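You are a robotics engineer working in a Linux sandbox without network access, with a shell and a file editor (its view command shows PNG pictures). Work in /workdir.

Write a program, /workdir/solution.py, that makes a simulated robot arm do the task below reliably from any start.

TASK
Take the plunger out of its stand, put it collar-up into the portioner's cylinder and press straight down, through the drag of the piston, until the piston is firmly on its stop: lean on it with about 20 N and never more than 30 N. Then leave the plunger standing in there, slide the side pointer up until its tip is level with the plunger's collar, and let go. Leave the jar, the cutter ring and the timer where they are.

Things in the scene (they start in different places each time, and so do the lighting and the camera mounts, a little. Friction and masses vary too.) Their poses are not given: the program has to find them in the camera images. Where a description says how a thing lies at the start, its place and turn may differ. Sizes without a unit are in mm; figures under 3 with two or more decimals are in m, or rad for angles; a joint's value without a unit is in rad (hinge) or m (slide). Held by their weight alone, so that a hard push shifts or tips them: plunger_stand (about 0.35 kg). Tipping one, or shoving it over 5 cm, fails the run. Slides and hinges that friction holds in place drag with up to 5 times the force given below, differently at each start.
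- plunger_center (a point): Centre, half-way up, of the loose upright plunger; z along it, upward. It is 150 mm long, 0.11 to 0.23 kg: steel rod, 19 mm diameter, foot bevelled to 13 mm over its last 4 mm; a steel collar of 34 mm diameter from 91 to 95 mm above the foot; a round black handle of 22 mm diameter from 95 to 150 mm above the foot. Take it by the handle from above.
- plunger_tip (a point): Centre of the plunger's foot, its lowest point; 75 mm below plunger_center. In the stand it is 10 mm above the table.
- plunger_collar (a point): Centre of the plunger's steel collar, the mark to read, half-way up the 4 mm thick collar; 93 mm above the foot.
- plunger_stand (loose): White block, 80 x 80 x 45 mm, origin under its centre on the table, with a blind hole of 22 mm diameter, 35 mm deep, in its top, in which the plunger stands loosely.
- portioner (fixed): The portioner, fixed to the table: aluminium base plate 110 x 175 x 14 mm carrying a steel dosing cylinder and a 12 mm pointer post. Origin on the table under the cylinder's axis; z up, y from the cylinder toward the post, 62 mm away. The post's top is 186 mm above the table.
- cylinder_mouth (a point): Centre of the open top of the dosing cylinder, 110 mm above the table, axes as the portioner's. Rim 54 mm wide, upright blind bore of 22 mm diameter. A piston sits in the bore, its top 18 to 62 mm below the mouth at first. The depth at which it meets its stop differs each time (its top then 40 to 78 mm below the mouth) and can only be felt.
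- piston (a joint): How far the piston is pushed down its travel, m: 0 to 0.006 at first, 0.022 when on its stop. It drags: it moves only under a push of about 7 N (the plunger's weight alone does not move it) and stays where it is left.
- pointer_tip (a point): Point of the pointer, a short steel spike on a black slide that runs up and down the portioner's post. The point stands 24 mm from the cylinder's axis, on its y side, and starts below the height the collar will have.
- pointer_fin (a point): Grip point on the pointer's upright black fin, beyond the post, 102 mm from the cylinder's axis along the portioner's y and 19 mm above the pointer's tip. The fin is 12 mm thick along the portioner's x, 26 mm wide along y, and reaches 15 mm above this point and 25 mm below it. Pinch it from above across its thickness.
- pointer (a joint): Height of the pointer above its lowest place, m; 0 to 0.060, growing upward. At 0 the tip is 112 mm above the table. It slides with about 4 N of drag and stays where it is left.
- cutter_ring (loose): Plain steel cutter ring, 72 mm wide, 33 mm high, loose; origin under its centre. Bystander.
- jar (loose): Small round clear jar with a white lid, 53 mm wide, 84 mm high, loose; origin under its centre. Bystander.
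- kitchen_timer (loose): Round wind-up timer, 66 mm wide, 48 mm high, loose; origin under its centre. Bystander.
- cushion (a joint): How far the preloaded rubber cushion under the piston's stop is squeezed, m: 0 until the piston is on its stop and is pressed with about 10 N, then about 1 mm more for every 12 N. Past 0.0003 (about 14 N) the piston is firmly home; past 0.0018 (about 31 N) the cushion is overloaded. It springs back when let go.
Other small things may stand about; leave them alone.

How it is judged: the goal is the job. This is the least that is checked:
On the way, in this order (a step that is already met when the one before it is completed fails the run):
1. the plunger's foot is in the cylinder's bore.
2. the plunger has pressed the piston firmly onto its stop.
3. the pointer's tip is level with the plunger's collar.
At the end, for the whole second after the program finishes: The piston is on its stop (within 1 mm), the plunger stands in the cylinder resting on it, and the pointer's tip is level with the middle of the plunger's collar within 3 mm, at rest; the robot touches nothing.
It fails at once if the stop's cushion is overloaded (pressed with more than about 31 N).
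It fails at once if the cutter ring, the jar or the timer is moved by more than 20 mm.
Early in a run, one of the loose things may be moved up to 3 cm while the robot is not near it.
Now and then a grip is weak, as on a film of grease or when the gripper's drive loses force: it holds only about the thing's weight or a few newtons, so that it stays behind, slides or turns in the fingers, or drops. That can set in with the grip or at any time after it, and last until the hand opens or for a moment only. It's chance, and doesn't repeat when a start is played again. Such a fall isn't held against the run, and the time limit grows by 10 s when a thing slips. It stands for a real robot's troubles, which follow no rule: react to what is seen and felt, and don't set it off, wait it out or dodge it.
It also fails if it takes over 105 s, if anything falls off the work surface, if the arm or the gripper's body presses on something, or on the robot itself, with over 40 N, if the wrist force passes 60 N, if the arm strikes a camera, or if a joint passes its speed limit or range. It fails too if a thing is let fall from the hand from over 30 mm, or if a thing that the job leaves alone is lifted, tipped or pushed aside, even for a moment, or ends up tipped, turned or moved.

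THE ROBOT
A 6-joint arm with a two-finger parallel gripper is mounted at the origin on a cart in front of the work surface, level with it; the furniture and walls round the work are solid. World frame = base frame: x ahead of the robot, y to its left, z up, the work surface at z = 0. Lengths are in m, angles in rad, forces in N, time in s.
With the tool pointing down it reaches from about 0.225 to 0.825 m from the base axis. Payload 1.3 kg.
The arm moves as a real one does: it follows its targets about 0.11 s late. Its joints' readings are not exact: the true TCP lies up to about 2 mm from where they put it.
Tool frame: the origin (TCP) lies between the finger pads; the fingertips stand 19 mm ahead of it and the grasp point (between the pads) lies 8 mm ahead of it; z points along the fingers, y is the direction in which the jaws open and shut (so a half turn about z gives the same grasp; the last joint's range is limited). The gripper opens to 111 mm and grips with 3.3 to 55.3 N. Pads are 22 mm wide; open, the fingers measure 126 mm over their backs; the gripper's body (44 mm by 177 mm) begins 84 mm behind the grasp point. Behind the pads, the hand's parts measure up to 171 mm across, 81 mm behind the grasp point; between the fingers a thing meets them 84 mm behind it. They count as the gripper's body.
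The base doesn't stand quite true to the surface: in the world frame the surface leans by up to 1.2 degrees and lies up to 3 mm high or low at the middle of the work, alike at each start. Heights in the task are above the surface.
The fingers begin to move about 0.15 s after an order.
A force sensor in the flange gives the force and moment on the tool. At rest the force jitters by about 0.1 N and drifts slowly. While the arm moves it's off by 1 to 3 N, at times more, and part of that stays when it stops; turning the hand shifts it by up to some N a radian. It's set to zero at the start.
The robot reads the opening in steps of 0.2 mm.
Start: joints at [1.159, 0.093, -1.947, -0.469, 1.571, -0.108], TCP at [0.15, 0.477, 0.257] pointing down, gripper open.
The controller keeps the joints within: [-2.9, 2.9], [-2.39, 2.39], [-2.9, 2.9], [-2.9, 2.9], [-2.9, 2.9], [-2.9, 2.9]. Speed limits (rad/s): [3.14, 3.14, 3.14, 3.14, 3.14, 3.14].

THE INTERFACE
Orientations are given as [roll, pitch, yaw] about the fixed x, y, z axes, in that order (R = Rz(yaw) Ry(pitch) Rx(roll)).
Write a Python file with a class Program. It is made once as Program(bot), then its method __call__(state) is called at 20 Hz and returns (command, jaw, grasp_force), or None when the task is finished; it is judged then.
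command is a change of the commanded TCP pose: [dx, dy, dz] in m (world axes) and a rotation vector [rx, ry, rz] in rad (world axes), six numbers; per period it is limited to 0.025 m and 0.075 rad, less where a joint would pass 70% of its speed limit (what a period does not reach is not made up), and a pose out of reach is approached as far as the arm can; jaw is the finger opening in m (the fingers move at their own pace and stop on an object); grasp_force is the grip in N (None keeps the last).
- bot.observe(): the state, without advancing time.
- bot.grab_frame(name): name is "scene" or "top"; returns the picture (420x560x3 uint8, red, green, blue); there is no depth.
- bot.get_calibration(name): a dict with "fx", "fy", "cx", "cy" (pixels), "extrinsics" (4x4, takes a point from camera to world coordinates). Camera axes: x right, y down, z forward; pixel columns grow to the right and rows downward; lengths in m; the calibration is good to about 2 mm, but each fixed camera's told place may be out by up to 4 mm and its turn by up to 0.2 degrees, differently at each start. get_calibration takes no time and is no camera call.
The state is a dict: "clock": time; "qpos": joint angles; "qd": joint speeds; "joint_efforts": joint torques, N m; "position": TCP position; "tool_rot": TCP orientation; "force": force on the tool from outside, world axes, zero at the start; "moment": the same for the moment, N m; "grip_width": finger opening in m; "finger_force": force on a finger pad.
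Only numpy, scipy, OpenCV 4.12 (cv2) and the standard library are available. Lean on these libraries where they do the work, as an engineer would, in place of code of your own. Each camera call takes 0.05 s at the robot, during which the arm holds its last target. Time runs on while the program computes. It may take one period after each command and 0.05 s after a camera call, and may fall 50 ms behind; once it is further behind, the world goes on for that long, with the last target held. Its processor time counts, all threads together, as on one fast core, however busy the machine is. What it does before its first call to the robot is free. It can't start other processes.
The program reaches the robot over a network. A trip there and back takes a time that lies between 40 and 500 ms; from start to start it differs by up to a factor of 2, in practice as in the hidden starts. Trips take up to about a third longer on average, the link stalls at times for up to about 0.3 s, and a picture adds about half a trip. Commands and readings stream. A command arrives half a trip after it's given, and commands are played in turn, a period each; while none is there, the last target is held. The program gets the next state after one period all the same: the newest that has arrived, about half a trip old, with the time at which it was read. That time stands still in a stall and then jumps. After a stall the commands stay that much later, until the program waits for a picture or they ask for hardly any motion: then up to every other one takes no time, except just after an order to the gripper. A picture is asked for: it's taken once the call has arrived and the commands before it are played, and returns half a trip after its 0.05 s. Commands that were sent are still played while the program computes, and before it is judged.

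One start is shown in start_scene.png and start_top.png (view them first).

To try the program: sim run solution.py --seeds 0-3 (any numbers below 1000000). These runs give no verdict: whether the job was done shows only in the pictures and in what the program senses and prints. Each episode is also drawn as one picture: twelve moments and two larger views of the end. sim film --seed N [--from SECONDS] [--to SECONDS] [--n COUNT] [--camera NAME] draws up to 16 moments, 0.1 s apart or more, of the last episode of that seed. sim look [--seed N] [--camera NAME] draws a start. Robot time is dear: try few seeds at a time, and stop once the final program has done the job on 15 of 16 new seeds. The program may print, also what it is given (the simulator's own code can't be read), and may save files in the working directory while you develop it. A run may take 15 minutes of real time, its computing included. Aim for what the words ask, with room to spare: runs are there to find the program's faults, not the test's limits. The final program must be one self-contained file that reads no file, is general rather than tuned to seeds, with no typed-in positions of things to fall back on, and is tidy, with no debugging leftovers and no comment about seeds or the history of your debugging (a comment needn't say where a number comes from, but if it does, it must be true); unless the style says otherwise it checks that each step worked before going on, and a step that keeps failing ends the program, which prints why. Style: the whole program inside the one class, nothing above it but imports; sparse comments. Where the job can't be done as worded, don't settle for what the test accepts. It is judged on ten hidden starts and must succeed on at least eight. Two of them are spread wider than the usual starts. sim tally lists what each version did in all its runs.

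View /workdir/start_scene.png

View /workdir/start_top.png

```bash
cd /workdir; ls -la; sim --help; sim run --help; sim look --help; sim film --help; nproc; python3 -V
```

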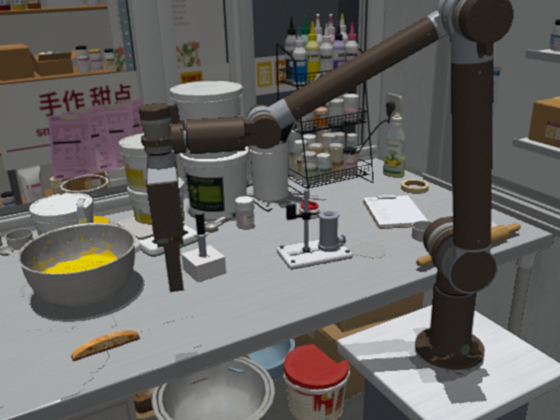

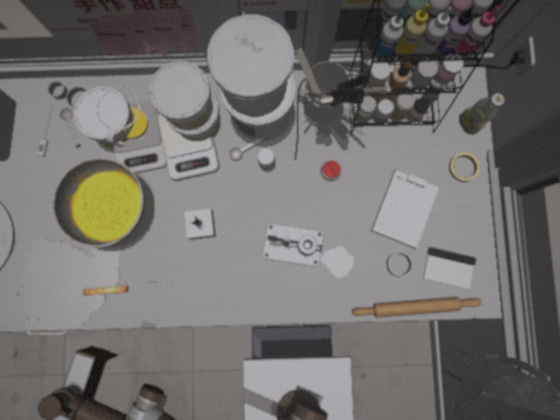

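```text
total 692
drwxr-xr-x  3 agent agent   4096 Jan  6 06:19 .
drwxr-xr-x 23 root  root    4096 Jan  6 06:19 ..
drwxr-xr-x  2 agent agent   4096 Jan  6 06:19 pics
-rw-r--r--  1 agent agent 327635 Jan  1  1970 start_scene.png
-rw-r--r--  1 agent agent 367778 Jan  1  1970 start_top.png
usage: sim [-h] {run,look,film,tally} ...

positional arguments:
  {run,look,film,tally}

options:
  -h, --help            show this help message and exit
usage: sim run [-h] [--seeds SEEDS] [--film] program

positional arguments:
  program

options:
  -h, --help     show this help message and exit
  --seeds SEEDS
  --film
usage: sim look [-h] [--seed SEED] [--camera CAMERA]

options:
  -h, --help       show this help message and exit
  --seed SEED
  --camera CAMERA
usage: sim film [-h] [--seed SEED] [--from START] [--to STOP] [--n N]
                [--camera CAMERA]

options:
  -h, --help       show this help message and exit
  --seed SEED
  --from START
  --to STOP
  --n N
  --camera CAMERA
4
Python 3.13.15
```

```bash
cd /workdir; mkdir -p d; cat > probe.py <<'E'
import numpy as np, cv2, pickle, time, os
class Program:
    def __init__(s, bot):
        s.bot=bot; s.n=0
    def __call__(s, st):
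        b=s.bot
        if s.n==0:
            print(st)
            d={}
            for c in ('scene','top'):
                d[c+'_cal']=b.get_calibration(c); print(d[c+'_cal'])
                d[c]=[]
                for i in range(3):
                    d[c].append(b.grab_frame(c)); print(b.observe()['clock'])
            k=len(os.listdir('d'))
            pickle.dump(d,open('d/p%d_%d.pkl'%(k,os.getpid()),'wb'))
        s.n+=1
        if s.n>3: return None
        print(st['clock'])
        return np.zeros(6),0.1,None
E
sim run probe.py --seeds 0-1; ls d pics; sim look --seed 2; sim look --seed 3 --camera top; ls pics; python3 -c "import matplotlib, scipy; print(scipy.__version__)"
```

```text
seed 0: ran (4.15 s)
  peaks (forces smoothed over 0.04 s; joint_speed as a share of its limit): {'wrist_N': 0.56, 'joint_speed': 0.01}
  printed:
    {'clock': 0.0, 'qpos': array([ 1.16279443,  0.10437905, -1.94824231, -0.45895538,  1.57649013,
           -0.10764804]), 'qd': array([ 0.00203121, -0.01377073,  0.02515004, -0.03535226,  0.00172144,
           -0.00078157]), 'joint_efforts': array([-7.04142466e-02, -1.07221034e+01,  1.14758537e+01, -1.86322930e+00,
           -3.27402661e-03,  3.06626591e-03]), 'position': array([0.14610486, 0.47628453, 0.24968165]), 'tool_rot': array([-3.13347433,  0.02212551,  1.27046718]), 'force': array([0., 0., 0.]), 'moment': array([-7.59758902e-05, -1.06900505e-03,  6.46652271e-04]), 'finger_force': 0.0, 'grip_width': 0.1111}
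    {'fx': 573.108865909086, 'fy': 573.108865909086, 'cx': 279.22159485025753, 'cy': 216.7012365667656, 'extrinsics': array([[-0.48843162, -0.33418201,  0.80607502, -0.64312278],
           [-0.87225228,  0.21313771, -0.44016847,  0.69090797],
           [-0.0247086 , -0.91809297, -0.39559422,  0.68610109],
           [ 0.        ,  0.        ,  0.        ,  1.        ]])}
    0.2667
    0.75
    1.1667
    {'fx': 459.92581410481006, 'fy': 459.92581410481006, 'cx': 277.1806151748394, 'cy': 210.9592160971748, 'extrinsics': array([[ 4.07454818e-03, -9.92626070e-01,  1.21148190e-01,
             4.31402452e-01],
           [-9.99991699e-01, -4.04734861e-03,  4.70585743e-04,
             6.64894740e-02],
           [ 2.32132811e-05, -1.21149102e-01, -9.92634321e-01,
             1.40627086e+00],
           [ 0.00000000e+00,  0.00000000e+00,  0.00000000e+00,
             1.00000000e+00]])}
    1.5667
    2.025
    2.4417
    0.0
    2.4917
    2.5417
seed 1: ran (4.26 s)
  peaks (forces smoothed over 0.04 s; joint_speed as a share of its limit): {'wrist_N': 0.56, 'joint_speed': 0.01}
  printed:
    {'clock': 0.0, 'qpos': array([ 1.16281637,  0.10439916, -1.9482729 , -0.45897722,  1.57649633,
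           -0.10759001]), 'qd': array([ 0.00062638, -0.01278043,  0.02544967, -0.03459131,  0.00563064,
            0.000991  ]), 'joint_efforts': array([-6.87572789e-02, -1.07321230e+01,  1.14796355e+01, -1.86209456e+00,
            5.16951210e-03,  7.12538364e-03]), 'position': array([0.14609097, 0.47628297, 0.24966122]), 'tool_rot': array([-3.13346635,  0.02215401,  1.27043114]), 'force': array([0., 0., 0.]), 'moment': array([0.01239038, 0.00825977, 0.00466883]), 'finger_force': 0.0, 'grip_width': 0.1111}
    {'fx': 573.108865909086, 'fy': 573.108865909086, 'cx': 279.22159485025753, 'cy': 216.7012365667656, 'extrinsics': array([[-0.46457148, -0.34899045,  0.8138667 , -0.62778626],
           [-0.8855295 ,  0.18650622, -0.42550316,  0.70869919],
           [-0.00329466, -0.9183796 , -0.39568681,  0.6906193 ],
           [ 0.        ,  0.        ,  0.        ,  1.        ]])}
    0.3
    0.7583
    1.2083
    {'fx': 459.92581410481006, 'fy': 459.92581410481006, 'cx': 277.1806151748394, 'cy': 210.9592160971748, 'extrinsics': array([[-0.01926065, -0.99514666,  0.09649949,  0.4336326 ],
           [-0.9998065 ,  0.01878453, -0.00583999,  0.05504994],
           [ 0.00399894, -0.0965933 , -0.9953159 ,  1.40333633],
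           [ 0.        ,  0.        ,  0.        ,  1.        ]])}
    1.625
    2.0833
    2.5333
    0.0
    2.5917
    2.6333
seed 0 drawn, picture: /workdir/pics/film_2_0.png
seed 1 drawn, picture: /workdir/pics/film_2_1.png
2 run
d:
p0_896.pkl
p1_894.pkl

pics:
film_2_0.png
film_2_1.png
picture: /workdir/pics/look_1.png
picture: /workdir/pics/look_2.png
film_2_0.png
film_2_1.png
look_1.png
look_2.png
Traceback (most recent call last):
  File "<string>", line 1, in <module>
    import matplotlib, scipy; print(scipy.__version__)
    ^^^^^^^^^^^^^^^^^^^^^^^^
ModuleNotFoundError: No module named 'matplotlib'
```

View /workdir/pics/look_1.png

View /workdir/pics/look_2.png

View /workdir/pics/film_2_0.png

```bash
cd /workdir; cat > v.py <<'E'
import pickle,glob,cv2,numpy as np
rows=[]
for f in sorted(glob.glob('d/p*.pkl')):
    d=pickle.load(open(f,'rb'))
    s=np.mean(d['scene'],0); t=np.mean(d['top'],0)
    print(np.std(np.array(d['scene'][0],float)-d['scene'][1]))
    rows.append(np.hstack([cv2.resize(s[160:300,160:380],None,fx=4,fy=4,interpolation=cv2.INTER_CUBIC),cv2.resize(t[160:300,160:380],None,fx=4,fy=4,interpolation=cv2.INTER_CUBIC)]))
cv2.imwrite('o.png',np.vstack(rows)[...,::-1].clip(0,255).astype(np.uint8))
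E
python3 v.py
```

View /workdir/o.png

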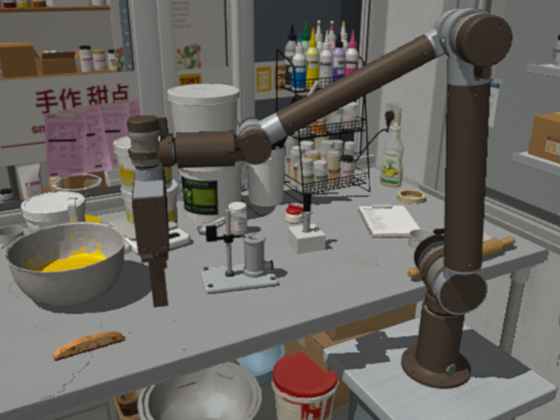

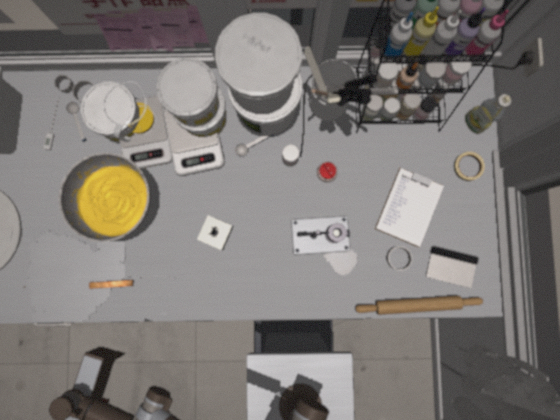

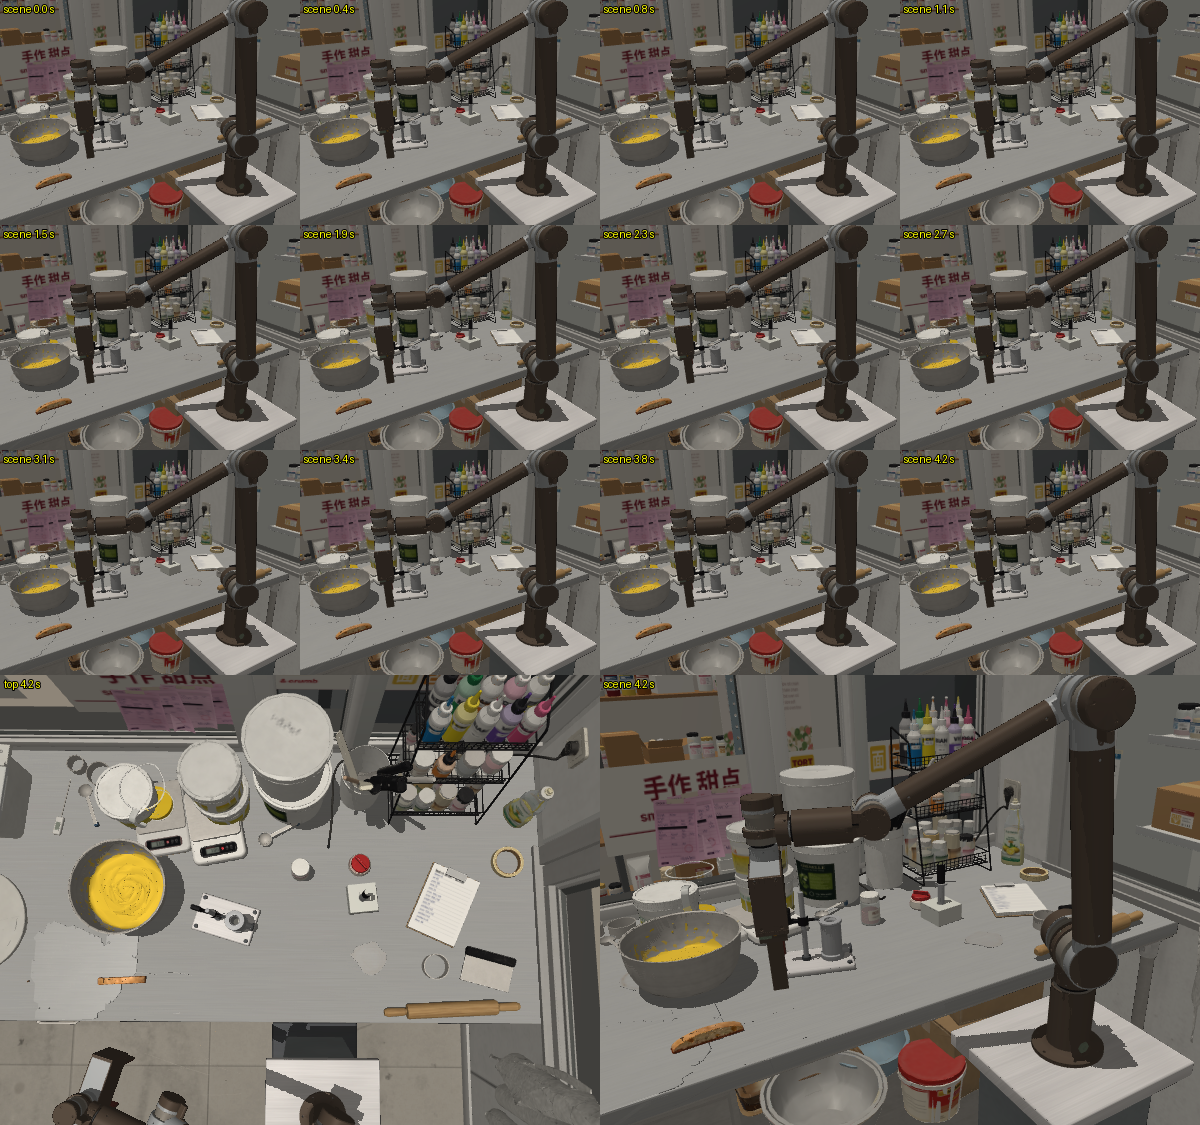

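```text
1.3736017077199234
1.306665246314213
```

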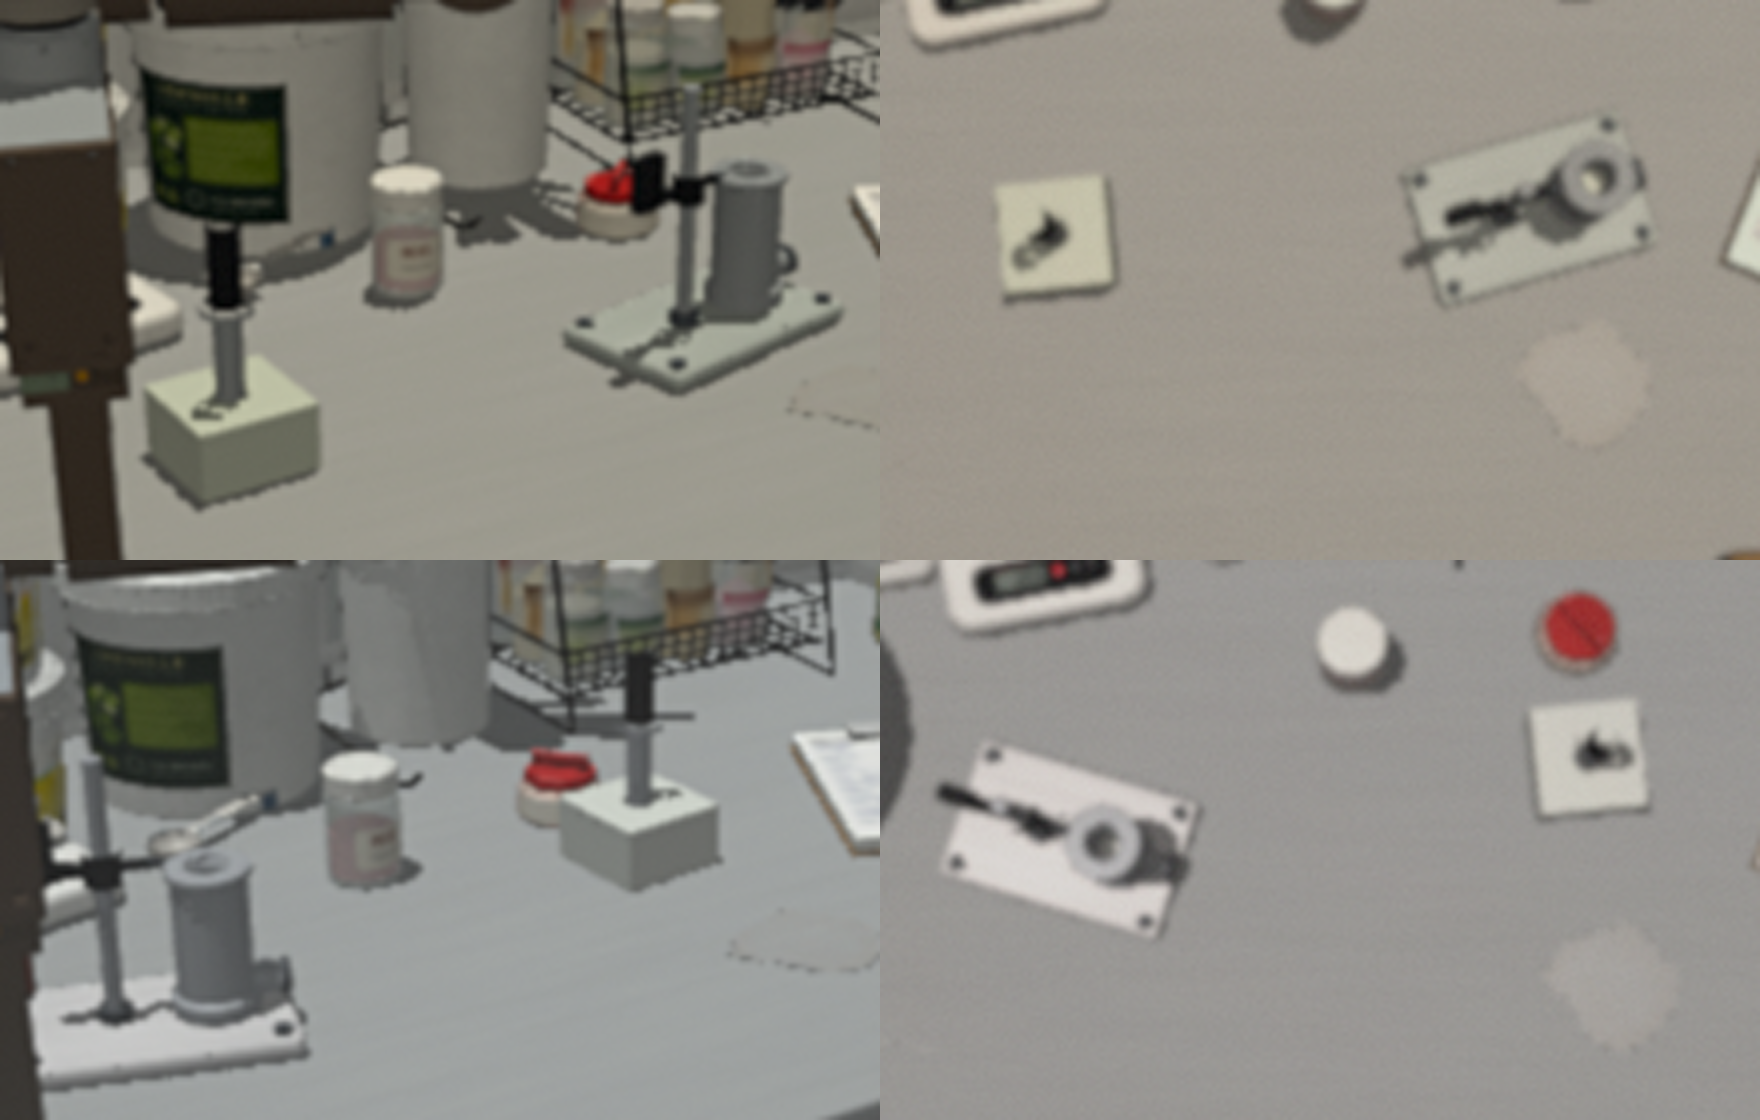

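```bash
cd /workdir; rm d/*; cat > probe.py <<'E'
import numpy as np, cv2, pickle, time, os
class Program:
    def __init__(s, bot):
        s.bot=bot; s.g=s.run(); s.log=[]
    def run(s):
        b=s.bot
        for i in range(12): yield np.array([0,0,0.0125,0,0,0])
        for i in range(10): yield np.zeros(6)
        d={}
        for c in ('scene','top'):
            d[c+'_cal']=b.get_calibration(c)
            d[c]=b.grab_frame(c)
        d['log']=s.log
        k='%d'%(abs(d['top_cal']['extrinsics'][0,3])*1e6)
        print(k, b.observe()['clock'])
        pickle.dump(d,open('d/p%s.pkl'%k,'wb'))
    def __call__(s, st):
        s.log.append(st)
        c=next(s.g,None)
        return None if c is None else (c,0.11,None)
E
sim run probe.py --seeds 0-15 | grep -v -e peaks -e printed -e drawn | paste - -
cat > v.py <<'E'
import pickle,glob,cv2,numpy as np
np.set_printoptions(precision=4,suppress=True,linewidth=200)
S=[];T=[]
for f in sorted(glob.glob('d/p*.pkl')):
    d=pickle.load(open(f,'rb'))
    S.append(cv2.resize(d['scene'][160:320,140:380],None,fx=2,fy=2,interpolation=cv2.INTER_CUBIC));T.append(cv2.resize(d['top'][140:300,150:390],None,fx=2,fy=2,interpolation=cv2.INTER_CUBIC))
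for n,A in (('s',S),('t',T)):
    cv2.imwrite(n+'.png',np.vstack([np.hstack(A[i:i+4]) for i in range(0,16,4)])[...,::-1])
for st in d['log']: print('%.3f'%st['clock'],st['position'],st['tool_rot'],st['force'],st['moment'])
E
python3 v.py
```

View /workdir/s.png

View /workdir/t.png

```text
seed 0: ran (3.26 s)	    431402 1.8417
seed 1: ran (3.33 s)	    433632 1.8917
seed 2: ran (3.21 s)	    418330 1.7917
seed 3: ran (3.4 s)	    433782 1.9583
seed 4: ran (3.23 s)	    435395 1.8083
seed 5: ran (3.33 s)	    409384 1.9083
seed 6: ran (3.33 s)	    418045 1.9083
seed 7: ran (3.32 s)	    435429 1.9083
seed 8: ran (3.34 s)	    408232 1.9083
seed 9: ran (3.28 s)	    405693 1.8583
seed 10: ran (3.07 s)	    421865 1.6917
seed 11: ran (3.22 s)	    411193 1.8083
seed 12: ran (3.08 s)	    415045 1.6917
seed 13: ran (3.02 s)	    433024 1.625
seed 14: ran (3.41 s)	    409222 1.9583
seed 15: ran (3.4 s)	    411585 1.95
16 run	
0.000 [0.1461 0.4763 0.2497] [-3.1335  0.0221  1.2704] [0. 0. 0.] [ 0.0115 -0.004  -0.0106]
0.000 [0.1461 0.4763 0.2497] [-3.1335  0.0221  1.2704] [0. 0. 0.] [ 0.0115 -0.004  -0.0106]
0.000 [0.1461 0.4763 0.2497] [-3.1335  0.0221  1.2704] [0. 0. 0.] [ 0.0115 -0.004  -0.0106]
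0.033 [0.1462 0.4766 0.2502] [-3.1336  0.0205  1.2705] [0.0001 0.4636 0.7602] [0.0352 0.0023 0.0077]
0.067 [0.1461 0.4764 0.2499] [-3.1336  0.0215  1.2705] [0.0603 0.1453 0.6154] [-0.0005 -0.0085 -0.0123]
0.150 [0.1461 0.4764 0.2498] [-3.1335  0.0217  1.2705] [ 0.1767 -0.0321 -0.0355] [ 0.0015  0.0043 -0.    ]
0.192 [0.146  0.4762 0.2507] [-3.133   0.0253  1.2706] [ 0.0882  0.2131 -0.9881] [ 0.0485 -0.0043 -0.0092]
0.233 [0.1457 0.4752 0.2543] [-3.1329  0.0317  1.2704] [-0.1311 -0.9454 -2.4516] [-0.0322  0.0029  0.0013]
0.300 [0.1463 0.4763 0.2689] [-3.1342  0.0282  1.2706] [ 0.2719 -0.6134 -0.2046] [-0.0146 -0.0036  0.0031]
0.342 [0.1468 0.4773 0.2801] [-3.1346  0.0243  1.2706] [ 0.5218 -0.1235 -0.4359] [-0.0025 -0.0192 -0.0164]
0.392 [0.1469 0.4778 0.2929] [-3.1346  0.0225  1.2706] [ 0.4522  0.1312 -0.0205] [-0.0094 -0.0002  0.0131]
0.442 [0.1472 0.4785 0.3047] [-3.1351  0.0186  1.2705] [ 0.0086 -0.7126  0.8594] [ 0.0017 -0.0154 -0.0055]
0.492 [0.147  0.4781 0.314 ] [-3.1347  0.0215  1.2706] [-0.1912  0.6836 -0.6548] [ 0.0048 -0.0033 -0.0223]
0.542 [0.1469 0.4777 0.324 ] [-3.1344  0.0251  1.2706] [-0.1783 -0.8574 -1.5251] [-0.0324  0.0039 -0.0058]
0.592 [0.147  0.478  0.3361] [-3.1344  0.0245  1.2706] [-0.5342 -0.2898 -0.7683] [0.0026 0.0042 0.0027]
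0.633 [0.1472 0.4784 0.3468] [-3.1345  0.0231  1.2706] [-0.4352  0.0949 -1.1234] [0.0105 0.0136 0.0119]
0.683 [0.1473 0.4787 0.3595] [-3.1346  0.0224  1.2707] [-1.5201  0.1983 -1.0186] [ 0.0118  0.0013 -0.0118]
0.717 [0.1473 0.4788 0.3678] [-3.1346  0.0224  1.2707] [-0.9806  0.2942 -0.1733] [-0.007   0.0158  0.0045]
0.792 [0.1476 0.4793 0.3865] [-3.1348  0.0202  1.2706] [-0.5302 -0.7876 -0.9324] [ 0.0121  0.0027 -0.0056]
0.842 [0.1479 0.48   0.3962] [-3.1357  0.0133  1.2706] [-0.0644  0.0299  2.3648] [-0.0099 -0.0054 -0.0037]
0.892 [0.1478 0.4798 0.3999] [-3.1363  0.0128  1.2709] [-0.0615  0.2005  0.7672] [ 0.0006 -0.0041  0.0062]
0.942 [0.1474 0.4789 0.3999] [-3.1366  0.0164  1.271 ] [-0.0478  0.2012  0.1937] [-0.0042  0.0133 -0.0033]
0.983 [0.1474 0.4785 0.3999] [-3.1369  0.0173  1.271 ] [ 0.0399  0.0522 -0.4642] [-0.0002  0.0084 -0.0045]
```

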